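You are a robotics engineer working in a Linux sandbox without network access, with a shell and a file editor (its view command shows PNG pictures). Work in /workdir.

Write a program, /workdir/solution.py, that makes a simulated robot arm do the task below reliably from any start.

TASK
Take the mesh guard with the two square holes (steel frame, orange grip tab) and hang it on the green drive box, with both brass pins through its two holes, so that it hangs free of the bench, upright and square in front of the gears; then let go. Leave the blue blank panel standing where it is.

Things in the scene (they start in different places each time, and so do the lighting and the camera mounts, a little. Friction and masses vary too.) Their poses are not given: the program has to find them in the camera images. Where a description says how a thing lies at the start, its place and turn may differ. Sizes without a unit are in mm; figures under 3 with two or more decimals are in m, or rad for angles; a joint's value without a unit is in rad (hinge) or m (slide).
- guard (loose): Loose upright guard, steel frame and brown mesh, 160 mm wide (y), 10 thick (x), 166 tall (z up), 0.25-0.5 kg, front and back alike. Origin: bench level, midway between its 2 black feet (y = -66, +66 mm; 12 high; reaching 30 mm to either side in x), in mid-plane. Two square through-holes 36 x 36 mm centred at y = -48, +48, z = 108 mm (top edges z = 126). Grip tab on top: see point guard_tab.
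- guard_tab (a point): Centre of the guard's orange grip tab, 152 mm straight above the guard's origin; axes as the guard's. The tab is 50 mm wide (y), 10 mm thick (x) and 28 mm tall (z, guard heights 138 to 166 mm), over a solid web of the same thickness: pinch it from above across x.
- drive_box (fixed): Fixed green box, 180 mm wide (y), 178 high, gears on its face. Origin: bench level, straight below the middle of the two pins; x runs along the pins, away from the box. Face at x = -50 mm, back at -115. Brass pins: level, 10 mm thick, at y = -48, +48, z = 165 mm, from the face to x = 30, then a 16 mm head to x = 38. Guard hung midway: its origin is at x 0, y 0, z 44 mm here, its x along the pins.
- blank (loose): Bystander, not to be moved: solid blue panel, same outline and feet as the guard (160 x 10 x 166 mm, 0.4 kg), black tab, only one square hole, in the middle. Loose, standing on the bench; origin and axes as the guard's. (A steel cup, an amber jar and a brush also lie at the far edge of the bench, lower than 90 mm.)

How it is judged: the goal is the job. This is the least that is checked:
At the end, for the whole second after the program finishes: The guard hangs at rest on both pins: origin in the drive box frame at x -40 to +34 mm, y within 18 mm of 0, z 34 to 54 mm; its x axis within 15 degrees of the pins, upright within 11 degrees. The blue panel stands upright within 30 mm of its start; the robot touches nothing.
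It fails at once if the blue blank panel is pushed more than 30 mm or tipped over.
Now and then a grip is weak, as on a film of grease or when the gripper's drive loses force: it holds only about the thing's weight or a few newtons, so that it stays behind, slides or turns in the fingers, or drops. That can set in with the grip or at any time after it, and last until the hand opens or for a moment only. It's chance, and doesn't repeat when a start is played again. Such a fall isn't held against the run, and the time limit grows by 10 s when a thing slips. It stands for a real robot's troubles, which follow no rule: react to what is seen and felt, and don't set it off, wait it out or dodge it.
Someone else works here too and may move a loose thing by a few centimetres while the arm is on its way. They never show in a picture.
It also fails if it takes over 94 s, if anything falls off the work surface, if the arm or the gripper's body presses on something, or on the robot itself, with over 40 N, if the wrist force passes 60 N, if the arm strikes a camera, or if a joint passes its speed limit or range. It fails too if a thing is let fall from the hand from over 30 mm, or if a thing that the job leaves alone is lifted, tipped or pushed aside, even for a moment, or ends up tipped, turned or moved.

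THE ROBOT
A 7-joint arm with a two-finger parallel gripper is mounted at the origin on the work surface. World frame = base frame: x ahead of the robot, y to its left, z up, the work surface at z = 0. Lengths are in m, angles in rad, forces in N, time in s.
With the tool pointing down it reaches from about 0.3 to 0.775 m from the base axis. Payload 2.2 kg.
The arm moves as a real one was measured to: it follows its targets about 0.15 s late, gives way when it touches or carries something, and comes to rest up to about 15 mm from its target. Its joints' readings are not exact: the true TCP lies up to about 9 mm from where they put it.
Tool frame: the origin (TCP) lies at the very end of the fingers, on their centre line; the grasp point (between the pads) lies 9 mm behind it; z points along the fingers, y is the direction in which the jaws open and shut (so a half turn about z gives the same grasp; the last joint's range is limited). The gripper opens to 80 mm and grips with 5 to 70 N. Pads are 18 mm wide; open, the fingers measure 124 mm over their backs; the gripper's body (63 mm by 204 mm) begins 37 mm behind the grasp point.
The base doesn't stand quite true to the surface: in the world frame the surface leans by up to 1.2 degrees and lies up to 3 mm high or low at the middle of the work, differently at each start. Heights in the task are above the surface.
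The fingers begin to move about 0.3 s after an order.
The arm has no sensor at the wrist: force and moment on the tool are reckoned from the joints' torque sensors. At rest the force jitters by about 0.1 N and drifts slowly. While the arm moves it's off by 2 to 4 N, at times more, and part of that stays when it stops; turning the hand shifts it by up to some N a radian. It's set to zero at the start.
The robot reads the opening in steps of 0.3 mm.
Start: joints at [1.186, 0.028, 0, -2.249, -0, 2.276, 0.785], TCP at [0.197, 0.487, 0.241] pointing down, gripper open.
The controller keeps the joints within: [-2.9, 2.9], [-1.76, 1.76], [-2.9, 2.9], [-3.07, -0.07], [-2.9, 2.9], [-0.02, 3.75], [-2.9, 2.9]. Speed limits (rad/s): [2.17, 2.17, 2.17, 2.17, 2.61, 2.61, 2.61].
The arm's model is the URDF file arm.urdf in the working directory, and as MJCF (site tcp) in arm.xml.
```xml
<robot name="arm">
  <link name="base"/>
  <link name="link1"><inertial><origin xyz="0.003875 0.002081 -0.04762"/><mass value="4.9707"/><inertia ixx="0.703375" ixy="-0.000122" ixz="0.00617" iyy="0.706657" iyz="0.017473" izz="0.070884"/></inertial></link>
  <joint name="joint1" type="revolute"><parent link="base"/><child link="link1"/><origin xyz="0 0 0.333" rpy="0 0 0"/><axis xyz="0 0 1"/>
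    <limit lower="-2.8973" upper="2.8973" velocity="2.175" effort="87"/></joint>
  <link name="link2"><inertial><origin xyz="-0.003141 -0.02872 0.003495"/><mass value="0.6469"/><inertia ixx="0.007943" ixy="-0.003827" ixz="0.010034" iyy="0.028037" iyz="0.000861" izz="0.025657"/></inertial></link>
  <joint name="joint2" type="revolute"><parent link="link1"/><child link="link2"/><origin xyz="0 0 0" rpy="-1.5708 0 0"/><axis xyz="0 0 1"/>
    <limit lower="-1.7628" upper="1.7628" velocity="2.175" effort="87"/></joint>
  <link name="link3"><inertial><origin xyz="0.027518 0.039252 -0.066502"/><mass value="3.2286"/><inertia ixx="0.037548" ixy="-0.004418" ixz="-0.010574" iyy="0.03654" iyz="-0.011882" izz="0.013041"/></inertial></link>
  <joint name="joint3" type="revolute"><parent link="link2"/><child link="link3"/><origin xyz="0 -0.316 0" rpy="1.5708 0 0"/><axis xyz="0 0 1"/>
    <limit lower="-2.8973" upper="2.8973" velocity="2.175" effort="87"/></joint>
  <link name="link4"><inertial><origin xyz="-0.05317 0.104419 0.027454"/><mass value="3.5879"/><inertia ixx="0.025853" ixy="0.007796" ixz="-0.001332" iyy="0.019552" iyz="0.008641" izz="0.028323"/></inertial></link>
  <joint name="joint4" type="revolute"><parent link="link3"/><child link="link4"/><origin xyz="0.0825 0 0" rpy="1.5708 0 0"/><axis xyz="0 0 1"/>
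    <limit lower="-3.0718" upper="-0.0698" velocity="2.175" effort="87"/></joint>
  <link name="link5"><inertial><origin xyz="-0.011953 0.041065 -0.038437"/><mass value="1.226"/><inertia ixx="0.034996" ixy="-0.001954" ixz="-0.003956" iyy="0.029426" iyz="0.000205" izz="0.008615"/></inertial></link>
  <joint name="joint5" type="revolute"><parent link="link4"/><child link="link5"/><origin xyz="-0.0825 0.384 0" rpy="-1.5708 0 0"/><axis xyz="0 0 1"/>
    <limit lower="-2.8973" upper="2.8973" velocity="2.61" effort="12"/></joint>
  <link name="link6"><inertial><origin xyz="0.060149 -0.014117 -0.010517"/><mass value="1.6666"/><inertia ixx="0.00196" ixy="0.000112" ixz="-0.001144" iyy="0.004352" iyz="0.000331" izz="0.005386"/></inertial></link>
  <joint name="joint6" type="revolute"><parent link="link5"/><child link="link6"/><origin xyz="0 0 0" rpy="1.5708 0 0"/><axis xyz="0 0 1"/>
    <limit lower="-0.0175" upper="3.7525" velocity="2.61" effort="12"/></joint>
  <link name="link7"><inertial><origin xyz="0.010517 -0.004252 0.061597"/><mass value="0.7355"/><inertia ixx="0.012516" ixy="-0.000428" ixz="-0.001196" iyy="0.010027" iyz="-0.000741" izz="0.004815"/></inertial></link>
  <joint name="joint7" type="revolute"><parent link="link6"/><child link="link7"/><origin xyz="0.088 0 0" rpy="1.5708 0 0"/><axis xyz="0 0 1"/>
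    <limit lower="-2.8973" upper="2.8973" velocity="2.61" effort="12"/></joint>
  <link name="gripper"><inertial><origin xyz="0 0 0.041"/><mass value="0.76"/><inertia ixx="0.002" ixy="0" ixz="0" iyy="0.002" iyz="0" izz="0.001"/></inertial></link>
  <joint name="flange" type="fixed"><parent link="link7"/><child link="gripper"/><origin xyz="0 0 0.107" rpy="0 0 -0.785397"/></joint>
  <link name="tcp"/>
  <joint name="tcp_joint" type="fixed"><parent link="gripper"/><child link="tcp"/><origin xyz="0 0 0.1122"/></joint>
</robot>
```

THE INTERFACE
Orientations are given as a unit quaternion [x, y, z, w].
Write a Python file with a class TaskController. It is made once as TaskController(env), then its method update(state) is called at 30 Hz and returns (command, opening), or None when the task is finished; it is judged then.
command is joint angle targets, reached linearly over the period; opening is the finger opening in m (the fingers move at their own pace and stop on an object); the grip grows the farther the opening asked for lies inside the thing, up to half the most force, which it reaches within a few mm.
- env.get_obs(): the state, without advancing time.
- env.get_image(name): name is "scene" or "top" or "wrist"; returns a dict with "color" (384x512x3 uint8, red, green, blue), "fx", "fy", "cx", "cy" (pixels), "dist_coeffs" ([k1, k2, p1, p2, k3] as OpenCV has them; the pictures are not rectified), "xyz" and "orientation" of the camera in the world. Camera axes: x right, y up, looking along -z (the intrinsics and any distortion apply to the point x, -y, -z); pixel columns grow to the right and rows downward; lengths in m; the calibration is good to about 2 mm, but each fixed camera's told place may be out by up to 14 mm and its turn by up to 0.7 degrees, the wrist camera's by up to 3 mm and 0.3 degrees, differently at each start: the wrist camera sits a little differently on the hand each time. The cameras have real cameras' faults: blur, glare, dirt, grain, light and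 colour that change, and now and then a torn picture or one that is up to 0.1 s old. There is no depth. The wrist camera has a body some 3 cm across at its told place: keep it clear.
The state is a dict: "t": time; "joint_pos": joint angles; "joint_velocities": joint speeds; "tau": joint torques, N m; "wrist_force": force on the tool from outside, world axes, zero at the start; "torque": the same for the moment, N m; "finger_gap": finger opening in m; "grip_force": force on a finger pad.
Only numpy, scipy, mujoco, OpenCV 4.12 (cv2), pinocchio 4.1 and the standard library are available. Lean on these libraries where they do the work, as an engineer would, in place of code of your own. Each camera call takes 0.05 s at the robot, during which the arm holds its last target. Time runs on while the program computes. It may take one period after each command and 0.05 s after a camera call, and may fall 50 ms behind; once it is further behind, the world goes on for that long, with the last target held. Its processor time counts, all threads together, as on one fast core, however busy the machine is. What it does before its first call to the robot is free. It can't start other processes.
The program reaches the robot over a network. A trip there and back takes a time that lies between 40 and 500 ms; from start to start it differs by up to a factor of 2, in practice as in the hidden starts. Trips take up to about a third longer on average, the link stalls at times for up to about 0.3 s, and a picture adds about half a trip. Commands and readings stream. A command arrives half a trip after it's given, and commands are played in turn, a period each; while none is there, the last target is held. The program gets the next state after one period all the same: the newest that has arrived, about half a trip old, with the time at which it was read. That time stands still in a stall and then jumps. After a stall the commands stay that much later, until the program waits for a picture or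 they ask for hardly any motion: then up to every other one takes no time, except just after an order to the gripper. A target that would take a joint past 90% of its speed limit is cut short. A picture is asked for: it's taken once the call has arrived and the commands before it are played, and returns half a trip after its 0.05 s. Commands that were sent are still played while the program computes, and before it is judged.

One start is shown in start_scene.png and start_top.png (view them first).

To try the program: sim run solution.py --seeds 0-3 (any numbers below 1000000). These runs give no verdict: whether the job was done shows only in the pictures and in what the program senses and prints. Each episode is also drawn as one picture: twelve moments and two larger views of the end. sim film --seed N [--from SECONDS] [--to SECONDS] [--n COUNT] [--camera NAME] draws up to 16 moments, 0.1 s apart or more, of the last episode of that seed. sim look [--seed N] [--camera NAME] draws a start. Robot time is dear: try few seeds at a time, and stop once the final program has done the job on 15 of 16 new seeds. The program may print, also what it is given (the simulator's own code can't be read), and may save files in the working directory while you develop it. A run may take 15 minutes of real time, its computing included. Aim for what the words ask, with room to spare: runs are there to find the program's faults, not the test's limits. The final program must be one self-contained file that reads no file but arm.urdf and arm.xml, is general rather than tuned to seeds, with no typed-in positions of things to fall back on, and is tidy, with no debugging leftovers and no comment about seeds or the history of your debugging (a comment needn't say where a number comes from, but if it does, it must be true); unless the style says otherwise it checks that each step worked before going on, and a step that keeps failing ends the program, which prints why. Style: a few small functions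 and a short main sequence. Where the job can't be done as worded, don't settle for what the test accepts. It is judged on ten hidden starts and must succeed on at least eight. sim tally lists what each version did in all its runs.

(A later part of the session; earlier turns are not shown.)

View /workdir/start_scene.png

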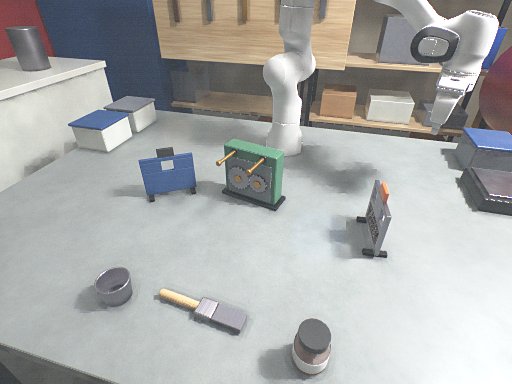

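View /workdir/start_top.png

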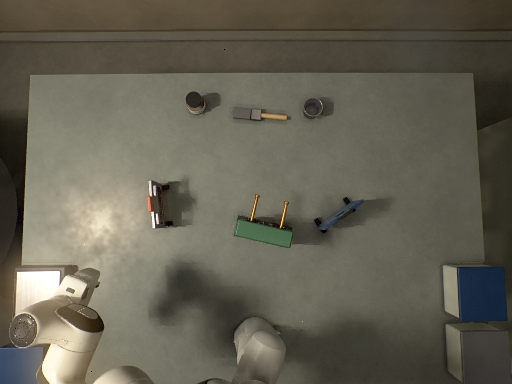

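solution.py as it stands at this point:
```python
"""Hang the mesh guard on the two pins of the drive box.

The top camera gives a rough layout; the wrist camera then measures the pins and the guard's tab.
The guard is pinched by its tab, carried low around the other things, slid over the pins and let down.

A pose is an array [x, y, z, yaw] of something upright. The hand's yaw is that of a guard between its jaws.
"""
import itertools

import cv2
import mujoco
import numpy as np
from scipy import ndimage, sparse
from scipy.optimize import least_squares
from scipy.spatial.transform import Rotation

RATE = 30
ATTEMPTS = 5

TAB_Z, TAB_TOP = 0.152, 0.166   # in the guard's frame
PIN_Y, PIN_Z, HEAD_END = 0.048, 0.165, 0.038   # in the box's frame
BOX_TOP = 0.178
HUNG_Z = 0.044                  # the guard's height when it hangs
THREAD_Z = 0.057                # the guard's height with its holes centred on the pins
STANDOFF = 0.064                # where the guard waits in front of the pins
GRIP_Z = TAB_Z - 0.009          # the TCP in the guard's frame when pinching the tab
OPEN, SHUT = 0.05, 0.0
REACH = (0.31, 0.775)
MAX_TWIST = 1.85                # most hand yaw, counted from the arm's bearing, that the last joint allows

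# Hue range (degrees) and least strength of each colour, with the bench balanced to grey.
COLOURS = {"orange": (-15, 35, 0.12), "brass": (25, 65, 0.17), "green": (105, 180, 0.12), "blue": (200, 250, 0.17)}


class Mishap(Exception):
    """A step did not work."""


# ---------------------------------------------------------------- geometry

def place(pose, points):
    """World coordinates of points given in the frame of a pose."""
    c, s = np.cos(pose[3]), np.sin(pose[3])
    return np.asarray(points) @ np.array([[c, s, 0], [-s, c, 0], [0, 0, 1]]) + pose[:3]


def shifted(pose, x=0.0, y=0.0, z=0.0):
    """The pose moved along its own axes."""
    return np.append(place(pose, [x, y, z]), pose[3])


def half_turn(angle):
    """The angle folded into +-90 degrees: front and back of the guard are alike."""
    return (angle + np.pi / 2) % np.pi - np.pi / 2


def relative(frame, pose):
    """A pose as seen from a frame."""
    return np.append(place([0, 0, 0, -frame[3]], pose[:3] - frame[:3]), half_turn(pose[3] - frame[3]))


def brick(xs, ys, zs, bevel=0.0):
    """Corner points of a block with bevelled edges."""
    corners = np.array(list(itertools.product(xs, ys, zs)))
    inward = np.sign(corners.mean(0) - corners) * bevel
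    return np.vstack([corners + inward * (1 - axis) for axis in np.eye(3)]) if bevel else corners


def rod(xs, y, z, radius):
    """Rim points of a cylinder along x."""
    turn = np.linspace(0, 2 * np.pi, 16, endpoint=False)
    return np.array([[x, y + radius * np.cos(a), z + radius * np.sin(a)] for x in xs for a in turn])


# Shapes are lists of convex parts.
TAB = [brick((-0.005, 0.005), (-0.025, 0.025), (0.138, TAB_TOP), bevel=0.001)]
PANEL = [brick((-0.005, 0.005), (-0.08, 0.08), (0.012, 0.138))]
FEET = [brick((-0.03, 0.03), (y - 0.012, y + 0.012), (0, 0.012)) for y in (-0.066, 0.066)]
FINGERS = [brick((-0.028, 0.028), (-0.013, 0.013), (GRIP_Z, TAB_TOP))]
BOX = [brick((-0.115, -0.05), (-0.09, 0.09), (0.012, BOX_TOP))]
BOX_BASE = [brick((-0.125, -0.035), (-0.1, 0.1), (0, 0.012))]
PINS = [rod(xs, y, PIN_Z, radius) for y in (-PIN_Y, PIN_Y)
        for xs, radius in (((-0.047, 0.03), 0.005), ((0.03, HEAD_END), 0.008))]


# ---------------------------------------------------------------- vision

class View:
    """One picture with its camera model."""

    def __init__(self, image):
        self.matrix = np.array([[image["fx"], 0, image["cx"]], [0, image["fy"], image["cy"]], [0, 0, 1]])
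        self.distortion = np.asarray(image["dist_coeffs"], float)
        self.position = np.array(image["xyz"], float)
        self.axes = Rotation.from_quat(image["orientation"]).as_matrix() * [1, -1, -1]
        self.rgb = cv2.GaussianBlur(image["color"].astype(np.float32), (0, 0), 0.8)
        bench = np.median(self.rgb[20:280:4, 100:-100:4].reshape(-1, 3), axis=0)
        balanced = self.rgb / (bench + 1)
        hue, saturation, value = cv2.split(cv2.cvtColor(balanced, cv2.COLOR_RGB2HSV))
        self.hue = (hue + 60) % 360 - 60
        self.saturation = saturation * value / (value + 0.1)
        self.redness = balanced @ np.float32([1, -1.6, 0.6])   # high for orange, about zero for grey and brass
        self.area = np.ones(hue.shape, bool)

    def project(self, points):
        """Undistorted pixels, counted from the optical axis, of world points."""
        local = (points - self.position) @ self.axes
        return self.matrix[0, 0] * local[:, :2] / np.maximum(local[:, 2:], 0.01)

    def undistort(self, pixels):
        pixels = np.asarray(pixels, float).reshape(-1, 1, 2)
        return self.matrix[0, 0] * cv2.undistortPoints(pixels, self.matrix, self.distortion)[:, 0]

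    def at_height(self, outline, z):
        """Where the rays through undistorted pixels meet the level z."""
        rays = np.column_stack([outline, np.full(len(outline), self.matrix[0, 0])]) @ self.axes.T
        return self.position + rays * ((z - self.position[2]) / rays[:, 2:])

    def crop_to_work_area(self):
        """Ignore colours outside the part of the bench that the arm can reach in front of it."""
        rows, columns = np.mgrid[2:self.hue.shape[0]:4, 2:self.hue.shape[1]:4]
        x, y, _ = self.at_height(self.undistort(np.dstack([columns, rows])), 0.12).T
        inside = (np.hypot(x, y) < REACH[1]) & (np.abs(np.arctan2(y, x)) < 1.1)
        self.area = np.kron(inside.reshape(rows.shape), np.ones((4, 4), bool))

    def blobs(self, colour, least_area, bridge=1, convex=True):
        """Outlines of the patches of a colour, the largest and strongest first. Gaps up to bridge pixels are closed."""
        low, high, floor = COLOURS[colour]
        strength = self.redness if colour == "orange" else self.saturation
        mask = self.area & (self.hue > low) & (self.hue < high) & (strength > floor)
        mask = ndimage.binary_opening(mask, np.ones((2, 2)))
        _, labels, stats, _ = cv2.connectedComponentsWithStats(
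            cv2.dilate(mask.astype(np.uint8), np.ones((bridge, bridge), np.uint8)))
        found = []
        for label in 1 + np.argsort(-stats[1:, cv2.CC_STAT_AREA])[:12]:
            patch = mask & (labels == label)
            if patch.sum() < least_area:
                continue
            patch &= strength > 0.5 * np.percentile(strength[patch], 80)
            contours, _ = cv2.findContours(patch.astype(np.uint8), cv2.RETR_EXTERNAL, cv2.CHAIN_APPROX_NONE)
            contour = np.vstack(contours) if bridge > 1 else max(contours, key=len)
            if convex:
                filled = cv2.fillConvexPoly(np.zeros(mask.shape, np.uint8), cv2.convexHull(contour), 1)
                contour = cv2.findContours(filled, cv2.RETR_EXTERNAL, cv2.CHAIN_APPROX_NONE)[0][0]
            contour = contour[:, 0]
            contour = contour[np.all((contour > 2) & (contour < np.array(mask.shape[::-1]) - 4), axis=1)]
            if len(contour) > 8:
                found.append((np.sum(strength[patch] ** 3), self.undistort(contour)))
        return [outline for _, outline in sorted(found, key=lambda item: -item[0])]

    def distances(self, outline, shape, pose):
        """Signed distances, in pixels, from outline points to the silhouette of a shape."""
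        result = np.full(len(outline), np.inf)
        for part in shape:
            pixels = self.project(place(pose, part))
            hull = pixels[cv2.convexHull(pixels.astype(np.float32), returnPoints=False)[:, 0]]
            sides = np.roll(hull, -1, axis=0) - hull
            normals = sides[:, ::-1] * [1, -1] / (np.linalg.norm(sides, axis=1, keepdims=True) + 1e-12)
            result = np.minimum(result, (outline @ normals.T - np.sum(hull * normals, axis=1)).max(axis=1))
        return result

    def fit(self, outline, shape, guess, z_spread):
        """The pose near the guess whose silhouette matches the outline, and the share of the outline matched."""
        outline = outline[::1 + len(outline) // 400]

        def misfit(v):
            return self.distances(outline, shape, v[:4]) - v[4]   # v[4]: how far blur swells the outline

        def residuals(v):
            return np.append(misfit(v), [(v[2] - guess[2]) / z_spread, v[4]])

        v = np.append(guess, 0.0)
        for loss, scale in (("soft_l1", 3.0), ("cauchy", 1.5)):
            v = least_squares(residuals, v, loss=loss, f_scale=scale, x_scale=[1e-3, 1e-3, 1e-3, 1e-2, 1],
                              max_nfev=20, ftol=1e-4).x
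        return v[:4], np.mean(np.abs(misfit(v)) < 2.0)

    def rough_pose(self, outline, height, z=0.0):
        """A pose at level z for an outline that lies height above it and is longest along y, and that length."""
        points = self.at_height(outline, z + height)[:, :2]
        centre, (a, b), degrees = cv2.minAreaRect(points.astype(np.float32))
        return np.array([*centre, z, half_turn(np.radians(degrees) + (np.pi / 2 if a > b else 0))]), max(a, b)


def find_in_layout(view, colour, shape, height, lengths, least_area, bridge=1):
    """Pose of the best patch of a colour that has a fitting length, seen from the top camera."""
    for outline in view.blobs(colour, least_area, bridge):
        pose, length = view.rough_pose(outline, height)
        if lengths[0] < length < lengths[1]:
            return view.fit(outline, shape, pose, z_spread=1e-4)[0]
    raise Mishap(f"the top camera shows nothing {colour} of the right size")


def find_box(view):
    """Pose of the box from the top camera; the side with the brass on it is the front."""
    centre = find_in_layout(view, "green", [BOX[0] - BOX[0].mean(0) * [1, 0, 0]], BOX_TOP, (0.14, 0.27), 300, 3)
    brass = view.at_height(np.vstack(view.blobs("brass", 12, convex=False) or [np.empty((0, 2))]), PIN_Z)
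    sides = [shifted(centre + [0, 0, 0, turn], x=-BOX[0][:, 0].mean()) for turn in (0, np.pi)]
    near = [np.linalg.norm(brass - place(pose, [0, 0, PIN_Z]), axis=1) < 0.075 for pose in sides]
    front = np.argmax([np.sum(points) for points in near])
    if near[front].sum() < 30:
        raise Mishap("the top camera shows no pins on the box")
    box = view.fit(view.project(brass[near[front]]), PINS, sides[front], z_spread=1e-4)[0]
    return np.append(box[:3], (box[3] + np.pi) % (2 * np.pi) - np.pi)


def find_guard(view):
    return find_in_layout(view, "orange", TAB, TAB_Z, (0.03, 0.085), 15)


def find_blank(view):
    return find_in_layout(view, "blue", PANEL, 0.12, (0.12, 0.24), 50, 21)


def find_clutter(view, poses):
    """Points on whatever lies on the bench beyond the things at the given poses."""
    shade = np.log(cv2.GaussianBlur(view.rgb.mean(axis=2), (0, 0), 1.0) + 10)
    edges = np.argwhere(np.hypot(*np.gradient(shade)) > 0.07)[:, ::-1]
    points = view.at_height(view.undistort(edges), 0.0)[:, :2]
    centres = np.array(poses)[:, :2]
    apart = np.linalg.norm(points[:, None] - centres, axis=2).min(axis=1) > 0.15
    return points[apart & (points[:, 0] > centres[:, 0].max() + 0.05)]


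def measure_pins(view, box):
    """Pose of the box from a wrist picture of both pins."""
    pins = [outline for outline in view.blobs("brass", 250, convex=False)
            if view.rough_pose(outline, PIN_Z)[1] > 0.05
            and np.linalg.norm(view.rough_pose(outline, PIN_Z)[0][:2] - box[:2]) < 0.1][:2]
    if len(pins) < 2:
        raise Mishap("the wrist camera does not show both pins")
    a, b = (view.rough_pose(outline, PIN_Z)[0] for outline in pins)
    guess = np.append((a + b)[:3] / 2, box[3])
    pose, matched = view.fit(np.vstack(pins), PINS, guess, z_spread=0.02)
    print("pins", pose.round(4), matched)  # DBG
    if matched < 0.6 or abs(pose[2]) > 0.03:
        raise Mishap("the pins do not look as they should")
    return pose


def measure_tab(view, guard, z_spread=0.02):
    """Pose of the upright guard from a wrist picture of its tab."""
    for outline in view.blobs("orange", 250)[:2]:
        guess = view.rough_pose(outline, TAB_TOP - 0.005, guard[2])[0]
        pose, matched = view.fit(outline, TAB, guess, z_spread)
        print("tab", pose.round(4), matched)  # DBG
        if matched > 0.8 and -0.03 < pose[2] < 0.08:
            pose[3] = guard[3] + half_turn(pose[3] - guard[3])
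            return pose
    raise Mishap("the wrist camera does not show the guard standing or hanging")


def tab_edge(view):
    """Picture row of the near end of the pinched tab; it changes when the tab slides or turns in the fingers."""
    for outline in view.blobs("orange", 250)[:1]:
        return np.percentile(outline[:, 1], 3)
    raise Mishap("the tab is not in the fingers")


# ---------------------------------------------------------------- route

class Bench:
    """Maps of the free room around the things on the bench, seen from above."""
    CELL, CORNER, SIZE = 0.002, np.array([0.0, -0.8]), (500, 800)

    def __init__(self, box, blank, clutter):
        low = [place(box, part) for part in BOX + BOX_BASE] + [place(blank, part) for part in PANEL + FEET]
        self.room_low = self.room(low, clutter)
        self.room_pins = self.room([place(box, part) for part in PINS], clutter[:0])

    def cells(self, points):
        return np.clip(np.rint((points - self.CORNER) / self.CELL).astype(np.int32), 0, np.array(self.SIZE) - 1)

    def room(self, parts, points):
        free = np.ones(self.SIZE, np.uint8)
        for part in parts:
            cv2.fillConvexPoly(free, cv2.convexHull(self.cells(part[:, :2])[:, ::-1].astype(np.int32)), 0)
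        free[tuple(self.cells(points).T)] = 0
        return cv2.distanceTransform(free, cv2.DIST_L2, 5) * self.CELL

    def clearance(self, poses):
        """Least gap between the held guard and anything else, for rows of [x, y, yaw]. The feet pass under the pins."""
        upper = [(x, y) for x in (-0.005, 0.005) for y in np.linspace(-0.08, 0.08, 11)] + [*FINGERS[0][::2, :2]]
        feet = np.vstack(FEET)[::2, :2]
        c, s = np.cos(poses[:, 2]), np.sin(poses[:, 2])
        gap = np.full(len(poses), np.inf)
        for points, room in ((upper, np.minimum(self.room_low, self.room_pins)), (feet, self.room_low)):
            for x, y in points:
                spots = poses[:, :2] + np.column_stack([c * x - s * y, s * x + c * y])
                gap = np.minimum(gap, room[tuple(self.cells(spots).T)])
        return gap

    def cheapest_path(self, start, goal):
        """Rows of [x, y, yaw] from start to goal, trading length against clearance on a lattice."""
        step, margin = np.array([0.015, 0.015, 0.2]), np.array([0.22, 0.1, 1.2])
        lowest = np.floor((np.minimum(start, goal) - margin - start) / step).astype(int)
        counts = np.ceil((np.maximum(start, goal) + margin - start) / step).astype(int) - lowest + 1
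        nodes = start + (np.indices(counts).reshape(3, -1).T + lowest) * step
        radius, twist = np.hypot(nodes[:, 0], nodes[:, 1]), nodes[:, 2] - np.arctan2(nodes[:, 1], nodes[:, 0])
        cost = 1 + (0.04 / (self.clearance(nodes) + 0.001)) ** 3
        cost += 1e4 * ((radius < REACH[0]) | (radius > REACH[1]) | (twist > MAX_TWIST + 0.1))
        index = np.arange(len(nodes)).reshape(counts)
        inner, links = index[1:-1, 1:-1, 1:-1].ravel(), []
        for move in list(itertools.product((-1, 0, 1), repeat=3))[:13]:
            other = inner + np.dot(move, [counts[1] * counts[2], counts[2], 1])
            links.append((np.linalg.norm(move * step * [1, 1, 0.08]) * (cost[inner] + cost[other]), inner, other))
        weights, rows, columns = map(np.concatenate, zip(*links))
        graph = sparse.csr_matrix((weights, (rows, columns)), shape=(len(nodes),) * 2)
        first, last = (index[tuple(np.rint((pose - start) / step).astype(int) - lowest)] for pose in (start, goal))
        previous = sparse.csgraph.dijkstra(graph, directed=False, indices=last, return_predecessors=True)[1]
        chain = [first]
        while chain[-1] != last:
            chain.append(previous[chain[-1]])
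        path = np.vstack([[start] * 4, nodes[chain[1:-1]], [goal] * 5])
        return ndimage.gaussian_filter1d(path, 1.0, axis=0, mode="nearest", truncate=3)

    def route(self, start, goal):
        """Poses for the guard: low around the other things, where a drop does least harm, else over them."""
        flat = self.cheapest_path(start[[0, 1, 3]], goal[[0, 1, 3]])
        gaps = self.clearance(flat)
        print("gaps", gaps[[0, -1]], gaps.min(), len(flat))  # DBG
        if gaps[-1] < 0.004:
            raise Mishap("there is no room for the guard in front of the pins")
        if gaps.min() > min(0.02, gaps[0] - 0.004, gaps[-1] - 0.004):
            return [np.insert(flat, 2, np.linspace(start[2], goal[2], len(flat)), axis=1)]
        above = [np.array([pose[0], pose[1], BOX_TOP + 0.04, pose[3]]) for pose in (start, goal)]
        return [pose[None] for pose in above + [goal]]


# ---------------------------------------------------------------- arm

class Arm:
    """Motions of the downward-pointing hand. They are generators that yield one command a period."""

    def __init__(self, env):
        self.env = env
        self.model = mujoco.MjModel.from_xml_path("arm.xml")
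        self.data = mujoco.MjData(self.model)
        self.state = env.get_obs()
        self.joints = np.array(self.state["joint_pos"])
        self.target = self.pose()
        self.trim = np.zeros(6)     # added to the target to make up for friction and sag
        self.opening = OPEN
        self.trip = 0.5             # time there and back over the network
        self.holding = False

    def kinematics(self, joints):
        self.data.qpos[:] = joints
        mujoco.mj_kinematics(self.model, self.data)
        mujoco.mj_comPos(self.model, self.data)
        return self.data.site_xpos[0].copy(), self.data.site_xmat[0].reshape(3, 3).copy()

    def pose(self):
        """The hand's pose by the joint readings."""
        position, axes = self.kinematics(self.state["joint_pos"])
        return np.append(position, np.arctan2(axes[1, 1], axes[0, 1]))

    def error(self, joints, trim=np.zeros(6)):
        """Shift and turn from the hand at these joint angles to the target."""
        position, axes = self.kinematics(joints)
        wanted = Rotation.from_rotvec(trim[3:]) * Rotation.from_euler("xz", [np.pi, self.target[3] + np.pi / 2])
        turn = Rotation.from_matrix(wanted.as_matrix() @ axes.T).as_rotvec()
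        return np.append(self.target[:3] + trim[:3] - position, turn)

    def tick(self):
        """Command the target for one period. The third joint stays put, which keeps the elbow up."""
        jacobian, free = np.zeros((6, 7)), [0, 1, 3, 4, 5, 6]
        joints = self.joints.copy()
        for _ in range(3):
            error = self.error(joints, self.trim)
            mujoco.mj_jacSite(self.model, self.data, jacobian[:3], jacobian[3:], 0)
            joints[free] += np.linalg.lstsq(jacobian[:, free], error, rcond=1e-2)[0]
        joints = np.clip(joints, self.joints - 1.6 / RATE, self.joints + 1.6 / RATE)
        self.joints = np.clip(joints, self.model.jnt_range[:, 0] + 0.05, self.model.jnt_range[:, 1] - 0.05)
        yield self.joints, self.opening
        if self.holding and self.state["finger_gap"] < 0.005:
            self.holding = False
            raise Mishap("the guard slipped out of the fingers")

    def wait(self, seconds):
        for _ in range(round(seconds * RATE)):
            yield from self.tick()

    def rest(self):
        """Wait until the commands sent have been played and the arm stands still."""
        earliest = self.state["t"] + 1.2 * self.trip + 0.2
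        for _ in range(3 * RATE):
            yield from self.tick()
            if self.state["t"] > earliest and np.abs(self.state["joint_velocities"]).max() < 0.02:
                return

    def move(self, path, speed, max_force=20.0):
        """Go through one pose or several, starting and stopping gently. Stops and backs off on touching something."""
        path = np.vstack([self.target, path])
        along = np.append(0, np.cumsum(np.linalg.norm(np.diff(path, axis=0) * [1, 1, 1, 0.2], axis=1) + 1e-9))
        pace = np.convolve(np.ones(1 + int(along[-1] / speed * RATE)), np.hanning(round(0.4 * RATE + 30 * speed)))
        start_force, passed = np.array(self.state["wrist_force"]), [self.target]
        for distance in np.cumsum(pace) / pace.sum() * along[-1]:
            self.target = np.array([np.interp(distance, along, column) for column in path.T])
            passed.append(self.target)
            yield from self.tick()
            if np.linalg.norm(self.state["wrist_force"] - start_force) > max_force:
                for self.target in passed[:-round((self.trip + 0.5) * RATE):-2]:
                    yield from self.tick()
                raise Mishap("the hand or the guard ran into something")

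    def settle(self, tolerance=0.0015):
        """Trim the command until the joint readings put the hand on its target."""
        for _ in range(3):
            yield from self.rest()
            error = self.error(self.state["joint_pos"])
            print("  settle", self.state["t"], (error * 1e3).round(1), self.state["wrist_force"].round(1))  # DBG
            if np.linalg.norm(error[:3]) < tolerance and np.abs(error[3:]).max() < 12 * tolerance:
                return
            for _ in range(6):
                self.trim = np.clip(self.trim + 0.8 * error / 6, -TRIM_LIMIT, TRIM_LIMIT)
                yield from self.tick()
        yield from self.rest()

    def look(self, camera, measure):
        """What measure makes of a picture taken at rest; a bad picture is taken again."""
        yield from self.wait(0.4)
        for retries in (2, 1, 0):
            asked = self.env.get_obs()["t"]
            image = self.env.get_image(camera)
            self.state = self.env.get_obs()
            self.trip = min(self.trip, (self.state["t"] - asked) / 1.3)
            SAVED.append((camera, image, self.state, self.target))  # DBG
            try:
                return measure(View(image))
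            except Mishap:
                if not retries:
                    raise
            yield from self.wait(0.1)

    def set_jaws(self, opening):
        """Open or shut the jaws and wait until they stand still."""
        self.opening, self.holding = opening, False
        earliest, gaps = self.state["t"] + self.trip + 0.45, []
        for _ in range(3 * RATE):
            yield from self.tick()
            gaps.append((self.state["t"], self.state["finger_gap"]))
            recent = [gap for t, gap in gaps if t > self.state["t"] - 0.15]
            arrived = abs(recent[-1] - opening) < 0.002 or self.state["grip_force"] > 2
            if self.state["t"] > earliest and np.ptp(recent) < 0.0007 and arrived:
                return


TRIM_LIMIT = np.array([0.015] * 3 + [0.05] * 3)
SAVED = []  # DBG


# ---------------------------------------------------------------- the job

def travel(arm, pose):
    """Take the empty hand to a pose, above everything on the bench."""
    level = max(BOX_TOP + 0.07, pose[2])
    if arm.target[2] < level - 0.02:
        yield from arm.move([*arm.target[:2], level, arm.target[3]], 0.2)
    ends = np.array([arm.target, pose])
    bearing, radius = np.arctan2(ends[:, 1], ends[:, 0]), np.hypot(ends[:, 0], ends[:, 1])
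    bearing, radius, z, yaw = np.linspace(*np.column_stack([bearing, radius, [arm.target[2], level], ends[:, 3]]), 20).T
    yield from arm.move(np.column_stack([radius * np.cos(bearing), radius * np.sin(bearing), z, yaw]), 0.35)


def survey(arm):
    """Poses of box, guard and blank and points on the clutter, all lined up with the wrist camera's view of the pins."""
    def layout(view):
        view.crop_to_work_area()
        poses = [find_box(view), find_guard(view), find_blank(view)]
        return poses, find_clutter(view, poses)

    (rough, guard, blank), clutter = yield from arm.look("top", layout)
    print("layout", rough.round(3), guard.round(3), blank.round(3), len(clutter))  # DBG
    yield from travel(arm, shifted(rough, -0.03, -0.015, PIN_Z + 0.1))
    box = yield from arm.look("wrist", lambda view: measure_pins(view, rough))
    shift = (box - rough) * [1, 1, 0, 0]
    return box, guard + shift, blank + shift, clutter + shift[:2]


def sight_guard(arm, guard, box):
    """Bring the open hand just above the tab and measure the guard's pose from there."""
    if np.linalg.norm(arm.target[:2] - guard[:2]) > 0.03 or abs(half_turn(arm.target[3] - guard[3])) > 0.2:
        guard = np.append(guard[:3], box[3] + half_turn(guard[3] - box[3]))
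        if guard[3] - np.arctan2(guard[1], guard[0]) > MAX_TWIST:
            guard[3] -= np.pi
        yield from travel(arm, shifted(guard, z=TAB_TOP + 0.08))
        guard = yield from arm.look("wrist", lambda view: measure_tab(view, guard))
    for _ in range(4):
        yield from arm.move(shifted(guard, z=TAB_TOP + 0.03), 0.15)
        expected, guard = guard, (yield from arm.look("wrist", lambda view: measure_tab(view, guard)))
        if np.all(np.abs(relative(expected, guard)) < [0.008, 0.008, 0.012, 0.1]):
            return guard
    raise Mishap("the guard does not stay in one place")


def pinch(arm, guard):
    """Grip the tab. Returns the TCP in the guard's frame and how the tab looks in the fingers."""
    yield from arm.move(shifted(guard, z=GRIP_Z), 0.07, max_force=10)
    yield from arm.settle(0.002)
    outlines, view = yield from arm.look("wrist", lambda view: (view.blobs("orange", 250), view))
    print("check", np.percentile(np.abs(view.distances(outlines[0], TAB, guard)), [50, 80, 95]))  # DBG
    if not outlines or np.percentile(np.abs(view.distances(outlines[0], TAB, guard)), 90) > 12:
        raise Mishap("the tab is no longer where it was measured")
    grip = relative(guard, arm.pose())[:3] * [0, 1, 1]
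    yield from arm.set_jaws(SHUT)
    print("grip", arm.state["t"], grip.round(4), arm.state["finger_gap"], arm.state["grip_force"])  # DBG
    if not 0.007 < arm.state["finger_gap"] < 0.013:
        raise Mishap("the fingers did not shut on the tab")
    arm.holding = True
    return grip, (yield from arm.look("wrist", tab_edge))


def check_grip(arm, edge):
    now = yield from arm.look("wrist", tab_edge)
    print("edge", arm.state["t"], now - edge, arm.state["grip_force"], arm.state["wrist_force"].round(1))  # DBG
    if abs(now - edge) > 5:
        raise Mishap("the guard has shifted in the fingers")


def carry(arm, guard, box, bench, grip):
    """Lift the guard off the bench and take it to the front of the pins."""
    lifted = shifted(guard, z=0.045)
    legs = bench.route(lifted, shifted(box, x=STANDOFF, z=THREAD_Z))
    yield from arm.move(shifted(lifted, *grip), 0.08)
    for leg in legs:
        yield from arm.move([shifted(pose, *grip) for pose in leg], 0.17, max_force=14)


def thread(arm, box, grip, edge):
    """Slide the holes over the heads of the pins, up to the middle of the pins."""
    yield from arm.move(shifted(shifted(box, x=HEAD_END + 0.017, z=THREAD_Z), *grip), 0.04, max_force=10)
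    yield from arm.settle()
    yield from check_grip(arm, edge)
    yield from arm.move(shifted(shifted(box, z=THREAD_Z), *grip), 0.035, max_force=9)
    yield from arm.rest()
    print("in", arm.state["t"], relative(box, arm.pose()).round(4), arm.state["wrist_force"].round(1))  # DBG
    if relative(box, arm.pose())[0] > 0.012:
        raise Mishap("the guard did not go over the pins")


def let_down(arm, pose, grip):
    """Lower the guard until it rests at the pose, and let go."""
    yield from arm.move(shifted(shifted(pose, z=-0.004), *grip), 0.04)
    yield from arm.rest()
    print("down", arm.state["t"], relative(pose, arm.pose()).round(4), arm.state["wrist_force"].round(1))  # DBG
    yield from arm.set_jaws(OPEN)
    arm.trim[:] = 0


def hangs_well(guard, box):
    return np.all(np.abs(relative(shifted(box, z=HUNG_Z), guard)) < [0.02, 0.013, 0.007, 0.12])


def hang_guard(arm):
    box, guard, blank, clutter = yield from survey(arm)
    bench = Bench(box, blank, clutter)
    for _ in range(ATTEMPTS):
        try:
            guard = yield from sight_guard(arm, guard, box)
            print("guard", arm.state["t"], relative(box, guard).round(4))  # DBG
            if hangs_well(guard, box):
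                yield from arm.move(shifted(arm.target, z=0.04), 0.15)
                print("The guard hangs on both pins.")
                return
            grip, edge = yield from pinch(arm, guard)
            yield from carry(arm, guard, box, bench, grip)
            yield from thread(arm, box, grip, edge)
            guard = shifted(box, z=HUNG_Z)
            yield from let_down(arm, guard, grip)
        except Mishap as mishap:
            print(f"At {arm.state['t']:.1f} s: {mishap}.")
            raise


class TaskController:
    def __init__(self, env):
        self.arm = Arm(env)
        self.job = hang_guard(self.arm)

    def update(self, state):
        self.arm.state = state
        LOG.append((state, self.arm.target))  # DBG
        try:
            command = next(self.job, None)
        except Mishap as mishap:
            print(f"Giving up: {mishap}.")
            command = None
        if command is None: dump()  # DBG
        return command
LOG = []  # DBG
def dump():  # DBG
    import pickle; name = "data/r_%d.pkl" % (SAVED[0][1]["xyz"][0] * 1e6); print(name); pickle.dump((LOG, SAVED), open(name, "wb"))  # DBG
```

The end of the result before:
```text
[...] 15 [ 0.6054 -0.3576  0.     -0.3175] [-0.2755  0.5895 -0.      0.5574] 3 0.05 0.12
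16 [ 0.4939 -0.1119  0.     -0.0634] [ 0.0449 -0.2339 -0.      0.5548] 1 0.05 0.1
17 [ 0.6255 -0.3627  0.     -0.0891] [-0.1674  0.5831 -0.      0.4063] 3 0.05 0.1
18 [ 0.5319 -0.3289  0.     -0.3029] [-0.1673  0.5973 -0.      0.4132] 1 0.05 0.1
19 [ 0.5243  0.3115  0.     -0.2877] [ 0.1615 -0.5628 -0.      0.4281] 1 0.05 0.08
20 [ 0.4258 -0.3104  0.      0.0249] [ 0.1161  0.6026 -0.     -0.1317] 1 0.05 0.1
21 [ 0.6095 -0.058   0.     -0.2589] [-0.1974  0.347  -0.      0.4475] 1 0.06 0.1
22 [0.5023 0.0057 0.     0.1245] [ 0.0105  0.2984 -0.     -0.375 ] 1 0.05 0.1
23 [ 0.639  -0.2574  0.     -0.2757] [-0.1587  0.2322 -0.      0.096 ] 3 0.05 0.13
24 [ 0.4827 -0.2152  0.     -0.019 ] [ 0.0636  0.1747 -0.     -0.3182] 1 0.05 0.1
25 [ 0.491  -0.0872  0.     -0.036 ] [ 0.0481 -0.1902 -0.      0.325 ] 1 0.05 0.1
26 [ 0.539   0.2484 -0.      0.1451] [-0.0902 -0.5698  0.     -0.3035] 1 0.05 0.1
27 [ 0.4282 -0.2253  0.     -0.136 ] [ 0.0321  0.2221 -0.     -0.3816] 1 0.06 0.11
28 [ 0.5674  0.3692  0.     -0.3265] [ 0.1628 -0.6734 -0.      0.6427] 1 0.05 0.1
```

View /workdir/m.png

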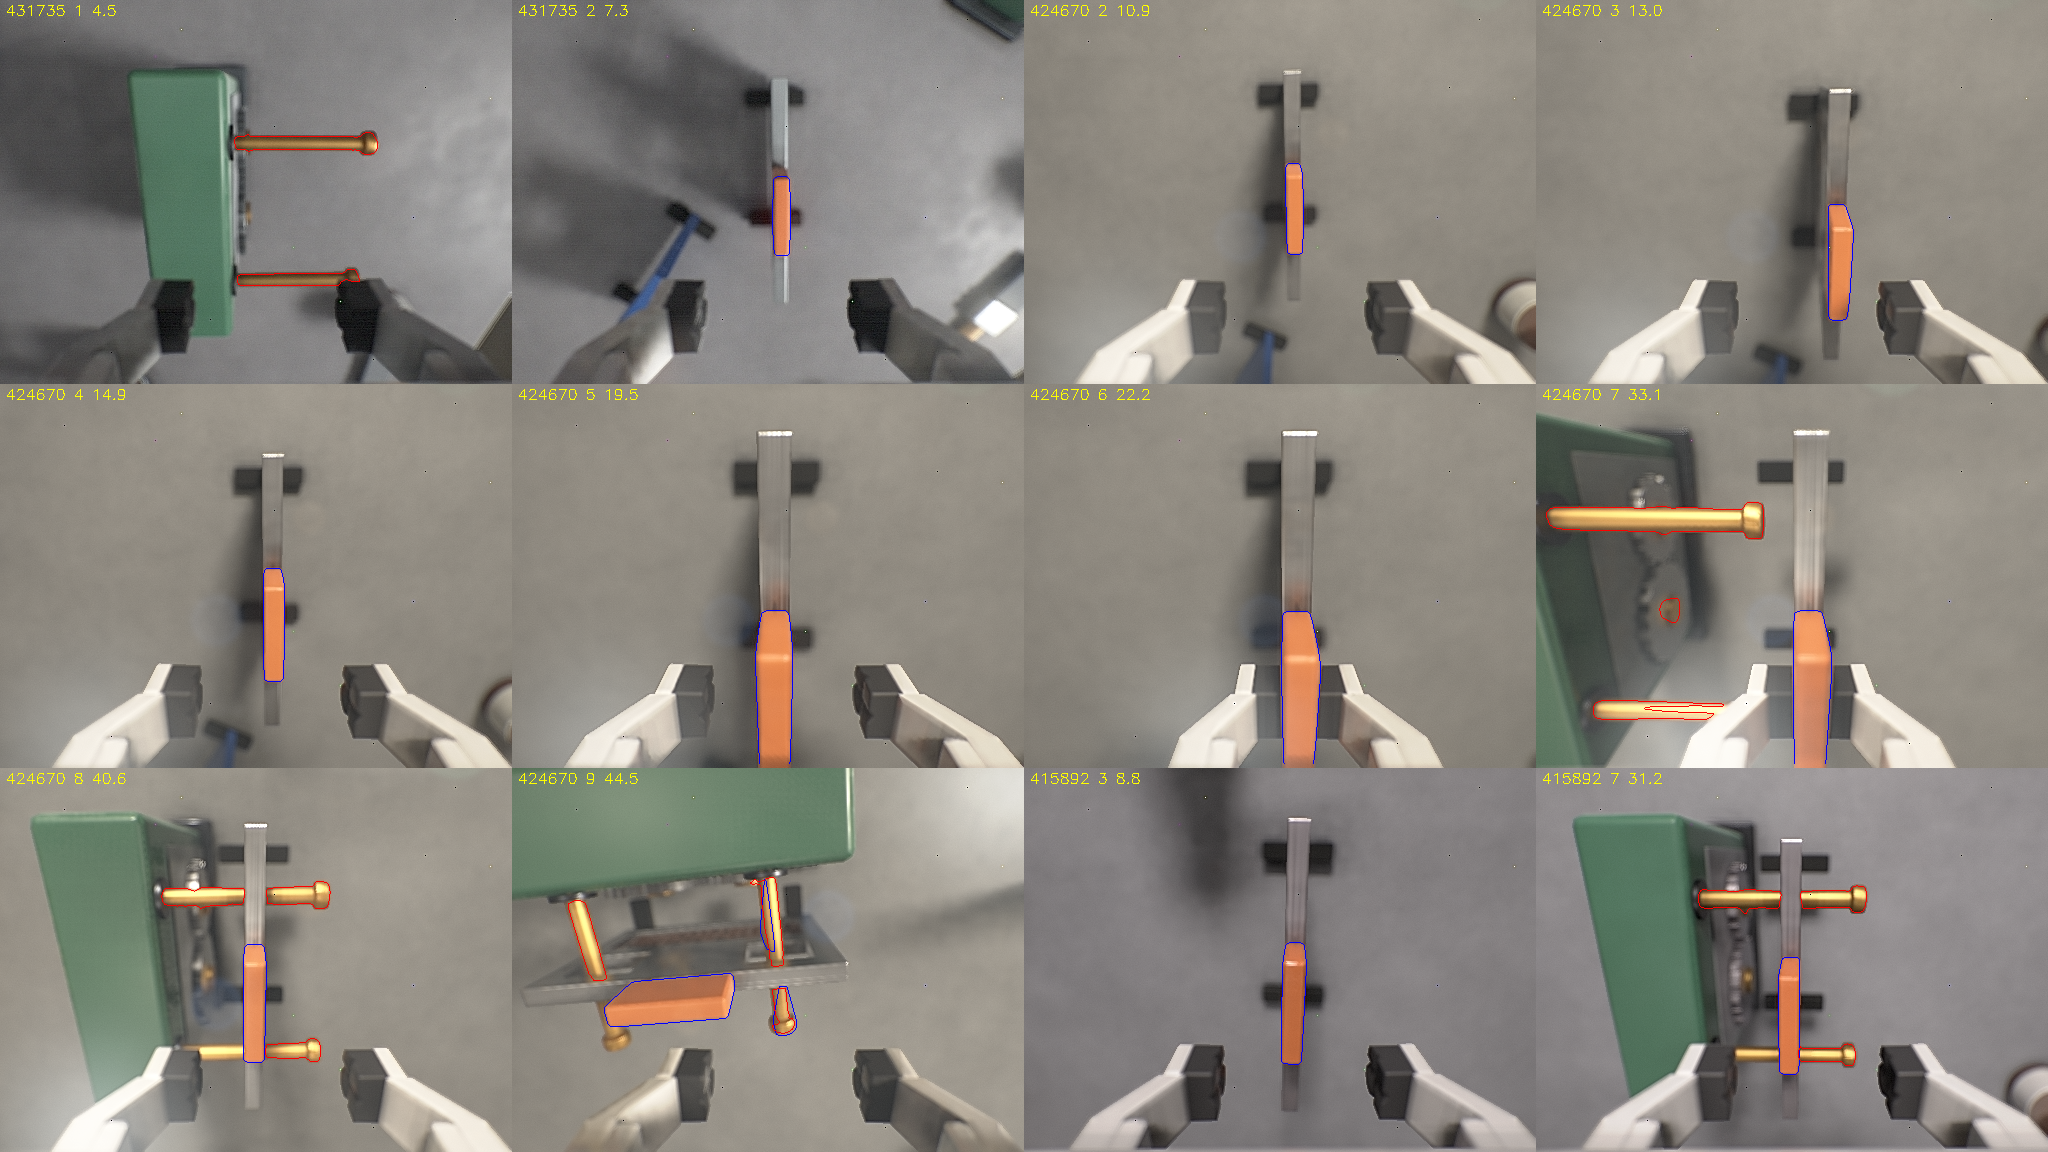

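```bash
cd /workdir; python3 - <<'E'
s=open('solution.py').read()
def rep(a,b):
    global s
    assert a in s,a
    s=s.replace(a,b)
def between(a,b,new):
    global s
    i=s.index(a); j=s.index(b,i); s=s[:i]+new+s[j:]
rep("OPEN, SHUT = 0.05, 0.0","WIDE, OPEN, SHUT = 0.08, 0.05, 0.0")
rep("self.opening = OPEN\n        self.trip","self.opening = WIDE\n        self.trip")
rep("TRIM_LIMIT = np.array([0.015] * 3 + [0.05] * 3)\n","")
rep("REACH = (","TRIM_LIMIT = np.array([0.015] * 3 + [0.05] * 3)\nREACH = (")
between("def measure_tab(","# ---------------------------------------------------------------- route",'''def measure_tab(view, guard, z_spread):
    """Pose of the upright guard from a wrist picture of its tab."""
    for outline in view.blobs("orange", 250)[:1]:
        guess, length = view.rough_pose(outline, TAB_TOP, guard[2])
        pose, matched = view.fit(outline, TAB, guess, z_spread)
        print("tab", pose.round(4), round(matched, 2), round(length, 4))  # DBG
        if 0.035 < length < 0.085 and matched > 0.7 and -0.03 < pose[2] < 0.08:
            pose[3] = guard[3] + half_turn(pose[3] - guard[3])
            return pose
    raise Mishap("the wrist camera does not show the guard standing or hanging")


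def tab_end(view):
    """Pixel of the near end of the tab between the fingers: its upper or its lower edge, as the light falls."""
    across = view.redness[-90:-20].mean(axis=0)
    if across.max() < COLOURS["orange"][2]:
        raise Mishap("the tab is not between the fingers")
    column = int(np.median(np.flatnonzero(across > 0.6 * across.max())))
    along = view.redness[:, max(column - 6, 0):column + 7].mean(axis=1)
    return view.undistort([column, np.argmax(ndimage.gaussian_filter1d(along, 2, order=1)[:-20])])[0]


def tab_marks(view, guard):
    """Pixels of both edges of the tab's near end, having checked that the tab is where it was measured."""
    marks = view.project(place(guard, [[0, 0.025, 0.138], [0, 0.025, TAB_TOP]]))
    miss = min(tab_end(view) - marks, key=np.linalg.norm)
    print("marks", marks[:, 1].round(1), tab_end(view).round(1), miss.round(1))  # DBG
    if np.linalg.norm(miss) > 12:
        raise Mishap("the tab is no longer where it was measured")
    return marks + miss


''')
between("def survey(","class TaskController",'''def survey(arm):
    """Rough poses of box, guard and blank, and points on the clutter, from the top camera."""
    def layout(view):
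        view.crop_to_work_area()
        poses = [find_box(view), find_guard(view), find_blank(view)]
        return *poses, find_clutter(view, poses)

    return (yield from arm.look("top", layout))


def sight_box(arm, rough):
    """Measure the pins with the hand turned as it will be when it hangs the guard."""
    arm.opening = WIDE
    yield from travel(arm, shifted(rough, -0.03, -0.03, PIN_Z + 0.11))
    return (yield from arm.look("wrist", lambda view: measure_pins(view, rough)))


def sight_guard(arm, guard, box):
    """Measure the guard with the wrist camera straight above the tab, where the tab's shaded sides are hidden."""
    if np.linalg.norm(arm.target[:2] - guard[:2]) > 0.01 or arm.target[2] > guard[2] + TAB_TOP:
        guard = np.append(guard[:3], box[3] + half_turn(guard[3] - box[3]))
        if guard[3] - np.arctan2(guard[1], guard[0]) > MAX_TWIST:
            guard[3] -= np.pi
        yield from travel(arm, shifted(guard, y=-0.03, z=TAB_TOP + 0.1))
        guard = yield from arm.look("wrist", lambda view: measure_tab(view, guard, z_spread=0.001))
    arm.opening = OPEN
    for _ in range(4):
        above = shifted(guard, x=-0.004, y=-0.052, z=TAB_TOP + 0.03)
        yield from arm.move([[*arm.target[:2], max(arm.target[2], above[2]), arm.target[3]], above], 0.15)
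        expected, guard = guard, (yield from arm.look("wrist", lambda view: measure_tab(view, guard, z_spread=0.02)))
        if np.all(np.abs(relative(expected, guard)) < [0.007, 0.009, 0.015, 0.1]):
            return guard
    raise Mishap("the guard does not stay in one place")


def pinch(arm, guard):
    """Grip the tab. Returns the TCP in the guard's frame and the tab's marks in the wrist picture."""
    yield from arm.move(shifted(guard, z=TAB_TOP + 0.02), 0.12)
    yield from arm.move(shifted(guard, z=GRIP_Z), 0.06, max_force=10)
    yield from arm.settle(0.002)
    marks = yield from arm.look("wrist", lambda view: tab_marks(view, guard))
    grip = relative(guard, arm.pose())[:3] * [0, 1, 1]
    yield from arm.set_jaws(SHUT)
    print("grip", arm.state["t"], grip.round(4), arm.state["finger_gap"], arm.state["grip_force"])  # DBG
    if not 0.007 < arm.state["finger_gap"] < 0.013:
        raise Mishap("the fingers did not shut on the tab")
    arm.holding = True
    return grip, marks


def carry(arm, guard, box, bench, grip):
    """Lift the guard off the bench and take it to the front of the pins."""
    lifted = shifted(guard, z=0.045)
    legs = bench.route(lifted, shifted(box, x=STANDOFF, z=THREAD_Z))
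    yield from arm.move(shifted(lifted, *grip), 0.08)
    for leg in legs:
        yield from arm.move([shifted(pose, *grip) for pose in leg], 0.17, max_force=14)


def line_up(arm, box, grip, marks):
    """Bring the holes exactly in front of the pins and check that the guard still sits in the hand as it did."""
    yield from arm.move(shifted(shifted(box, x=HEAD_END + 0.018, z=THREAD_Z), *grip), 0.04, max_force=10)
    yield from arm.settle()
    row = (yield from arm.look("wrist", tab_end))[1]
    print("edge", arm.state["t"], (row - marks[:, 1]).round(1), arm.state["grip_force"], arm.state["wrist_force"].round(1))  # DBG
    if np.abs(row - marks[:, 1]).min() > 6:
        raise Mishap("the guard has shifted in the fingers")


def thread(arm, box, grip):
    """Slide the guard along the pins to their middle."""
    yield from arm.move(shifted(shifted(box, z=THREAD_Z), *grip), 0.035, max_force=9)
    yield from arm.rest()
    print("in", arm.state["t"], relative(box, arm.pose()).round(4), arm.state["wrist_force"].round(1))  # DBG
    if relative(box, arm.pose())[0] > 0.012:
        raise Mishap("the guard did not go over the pins")


def let_down(arm, pose, grip):
    """Lower the guard until it rests at the pose, and let go."""
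    yield from arm.move(shifted(shifted(pose, z=-0.006), *grip), 0.04)
    yield from arm.rest()
    print("down", arm.state["t"], relative(pose, arm.pose()).round(4), arm.state["wrist_force"].round(1))  # DBG
    yield from arm.set_jaws(OPEN)


def hangs_well(guard, box):
    return np.all(np.abs(relative(shifted(box, z=HUNG_Z), guard)) < [0.02, 0.013, 0.007, 0.12])


def on_pins(guard, box):
    x, y, z, _ = relative(box, guard)
    return -0.05 < x < HEAD_END + 0.005 and abs(y) < 0.025 and z > HUNG_Z / 2


def recover(arm, box, bench):
    """After a mishap: put the guard down if it is still held, and lift the open hand. Returns where to look for it."""
    guard = shifted(arm.pose(), z=-GRIP_Z)
    if arm.holding:
        if on_pins(guard, box):
            guard = shifted(box, x=STANDOFF, z=THREAD_Z)
            yield from arm.move(shifted(guard, z=GRIP_Z), 0.035, max_force=12)
        if bench.clearance(guard[None, [0, 1, 3]])[0] < 0.003:
            raise Mishap("there is no room to put the guard down")
        guard[2] = box[2]
        yield from let_down(arm, shifted(guard, z=0.008), [0, 0, GRIP_Z])
    else:
        yield from arm.set_jaws(OPEN)
    yield from arm.move([*arm.target[:2], max(arm.target[2], BOX_TOP + 0.08), arm.target[3]], 0.15)
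    guard[2] = box[2] + (HUNG_Z if on_pins(guard, box) else 0)
    return guard


def hang_guard(arm):
    rough, guard, blank, clutter = yield from survey(arm)
    print("layout", rough.round(3), guard.round(3), blank.round(3), len(clutter))  # DBG
    box = yield from sight_box(arm, rough)
    shift = (box - rough) * [1, 1, 0, 0]    # the top camera's error
    bench = Bench(box, blank + shift, clutter + shift[:2])
    guard = guard + shift
    for _ in range(ATTEMPTS):
        guard = yield from sight_guard(arm, guard, box)
        print("guard", arm.state["t"], relative(box, guard).round(4))  # DBG
        if hangs_well(guard, box):
            yield from arm.move(shifted(arm.target, z=0.04), 0.15)
            print("The guard hangs on both pins.")
            return
        try:
            grip, marks = yield from pinch(arm, guard)
            if not on_pins(guard, box):
                yield from carry(arm, guard, box, bench, grip)
                yield from line_up(arm, box, grip, marks)
            yield from thread(arm, box, grip)
            guard = shifted(box, z=HUNG_Z)
            yield from let_down(arm, guard, grip)
        except Mishap as mishap:
            print(f"At {arm.state['t']:.1f} s: {mishap}.")
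            guard = yield from recover(arm, box, bench)
    raise Mishap(f"the guard is not hung after {ATTEMPTS} tries")


''')
rep('''        self.opening, self.holding = opening, False
''','''        self.opening, self.holding = opening, False
''')
open('solution.py','w').write(s)
E
sim run solution.py --seeds 1,4,5,6
```

```text
seed 1: ran (35.82 s, 0.06 s of it while the program computed)
  peaks (forces smoothed over 0.04 s; joint_speed as a share of its limit): {'wrist_N': 3.95, 'joint_speed': 0.42}
  printed:
    layout [0.605 0.305 0.    0.322] [ 0.513 -0.051 -0.     0.78 ] [ 0.501 -0.22   0.     0.157] 4614
    pins [0.6139 0.2806 0.0034 0.3025] 0.9717314487632509
    tab [ 0.5278 -0.0785 -0.0126  0.7869] 1.0 0.05
    tab [ 0.5246 -0.0733  0.0009  0.7926] 1.0 0.0549
    guard 9.375 [-0.1907 -0.3112 -0.0025  0.4901]
      settle 12.2333 [  2.6  -0.2   1.8  -5.2 -24.7 -21.4] [ 3.4  5.2 -0.6]
      settle 13.0333 [-1.   0.3  0.7 -2.4 -6.9 -4.2] [ 3.   5.6 -0.5]
    marks [33.8 80.5] [14.4 36.9] [3.7 3.1]
    grip 15.2667 [ 0.     -0.0009  0.1422] 0.009796 34.9541312456131
    gaps [0.0347566 0.0191814] 0.0171814002096653 36
      settle 22.8417 [-3.2 -3.3  6.7  1.3 -7.5 36.2] [ 2.9  4.8 -2.5]
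      settle 23.8083 [-0.2 -1.5  0.6  0.5 -1.8  7.8] [ 3.7  5.3 -3.1]
      settle 24.7167 [-0.3 -0.3  1.   1.1  0.3  1. ] [ 3.6  6.  -3.6]
    edge 25.6083 [ -0.  -46.6] 35.000672936439514 [ 3.7  5.9 -3.4]
    in 28.3083 [ 0.     -0.0032  0.1985  0.0058] [ 4.5  5.1 -4.1]
    down 29.95 [-0.0045 -0.0036  0.1391  0.006 ] [ 3.9  5.  -3.2]
    tab [0.6107 0.2755 0.0406 0.3015] 0.89 0.0483
    guard 33.4 [-0.0046 -0.0039  0.0371 -0.001 ]
    The guard hangs on both pins.
    data/r_431735.pkl
seed 4: ran (36.36 s, 0.07 s of it while the program computed)
  peaks (forces smoothed over 0.04 s; joint_speed as a share of its limit): {'wrist_N': 5.56, 'joint_speed': 0.37}
  printed:
    layout [ 0.55  -0.174  0.    -0.298] [ 0.474  0.222 -0.    -0.331] [ 0.58   0.052 -0.    -0.031] 2182
    pins [ 0.5655 -0.1858  0.0054 -0.3041] 0.936026936026936
    tab [ 4.867e-01  2.114e-01 -3.000e-04 -3.383e-01] 1.0 0.0517
    tab [ 0.4862  0.2139  0.0026 -0.3368] 1.0 0.0502
    guard 10.4833 [-0.1954  0.3576 -0.0027 -0.0326]
      settle 13.3167 [  1.5   0.9   1.4   6.4 -18.8 -21.3] [1.9 1.8 1.8]
      settle 14.2917 [-1.1 -0.2  0.4  1.  -6.1 -3.9] [2.1 1.3 1. ]
    marks [37.8 86.3] [ 5.4 39.9] [-3.7  2.1]
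    grip 16.5333 [0.     0.0006 0.1425] 0.009796 34.969435930252075
    gaps [0.07869458 0.0195752 ] 0.019575200974941254 54
      settle 24.025 [ -2.1   1.3   8.7  -3.9 -16.9   5.9] [ 1.5 -0.1 -3.7]
      settle 25.0333 [ 0.   0.4  1.3  0.  -4.3  5.7] [ 1.4  0.8 -4.3]
    edge 25.9833 [  0.  -48.5] 34.96905863285065 [ 1.6  0.7 -4.3]
    in 28.7833 [-1.000e-04  8.000e-04  1.981e-01 -5.900e-03] [ 2.5 -1.4 -4.3]
    down 30.3917 [-0.004   0.0008  0.1409 -0.0058] [ 0.8 -0.6 -3.3]
    tab [ 0.5629 -0.1852  0.047  -0.3141] 1.0 0.049
    guard 33.8417 [-0.0027 -0.0003  0.0416 -0.01  ]
    The guard hangs on both pins.
    data/r_428345.pkl
seed 5: ran (32.41 s, 0.11 s of it while the program computed)
  peaks (forces smoothed over 0.04 s; joint_speed as a share of its limit): {'wrist_N': 4.21, 'joint_speed': 0.49}
  printed:
    layout [ 0.525 -0.106  0.    -0.157] [ 0.61  -0.189 -0.    -0.254] [ 0.464  0.252 -0.    -0.506] 2202
    pins [ 0.5293 -0.1126 -0.0011 -0.1545] 0.8140243902439024
    tab [ 0.6184 -0.196  -0.0046 -0.2411] 1.0 0.05
    tab [ 0.6187 -0.1938 -0.0032 -0.2486] 1.0 0.0494
    guard 10.0417 [ 0.1008 -0.0665 -0.0021 -0.0941]
      settle 12.95 [  1.4  -1.5   1.5  -9.9 -19.  -21.7] [-0.5 -2.   1. ]
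      settle 13.8917 [-1.4 -0.3  0.9 -4.9 -4.3 -4.2] [-0.  -2.2 -0.1]
    marks [38.4 86.6] [ 7.4 38.9] [-0.9  0.5]
    grip 16.2 [0.     0.0006 0.1421] 0.009796 34.9432647228241
    gaps [0.0347876 0.02     ] 0.020000001415610313 14
      settle 19.6917 [ -3.1  -1.3   6.6  -4.6 -12.5  35.8] [ 1.7 -2.1 -1.5]
      settle 20.6917 [-0.4 -0.3  0.8 -2.  -2.6  8.4] [ 1.9 -2.8 -2.2]
    edge 21.6917 [  1.  -47.2] 34.99973952770233 [ 2.  -2.8 -1.6]
    in 24.5333 [-0.      0.0016  0.198  -0.0073] [-0.6 -4.1 -3. ]
    down 26.2917 [-0.0039  0.0017  0.1402 -0.0073] [-1.5 -2.4 -0.8]
    tab [ 0.5283 -0.111   0.0441 -0.1612] 1.0 0.0488
    guard 29.9083 [-0.0013  0.0015  0.0452 -0.0067]
    The guard hangs on both pins.
    data/r_425302.pkl
seed 6: ran (7.8 s, 0.07 s of it while the program computed)
  peaks (forces smoothed over 0.04 s; joint_speed as a share of its limit): {'wrist_N': 1.99, 'joint_speed': 0.34}
  printed:
    layout [ 0.495  0.078  0.    -0.087] [ 0.488 -0.275  0.    -1.245] [ 0.567  0.248 -0.     0.567] 7810
    Giving up: the wrist camera does not show both pins.
    data/r_466527.pkl
seed 1 drawn, picture: /workdir/pics/film_11_1.png
seed 4 drawn, picture: /workdir/pics/film_11_4.png
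seed 5 drawn, picture: /workdir/pics/film_11_5.png
seed 6 drawn, picture: /workdir/pics/film_11_6.png
4 run
```

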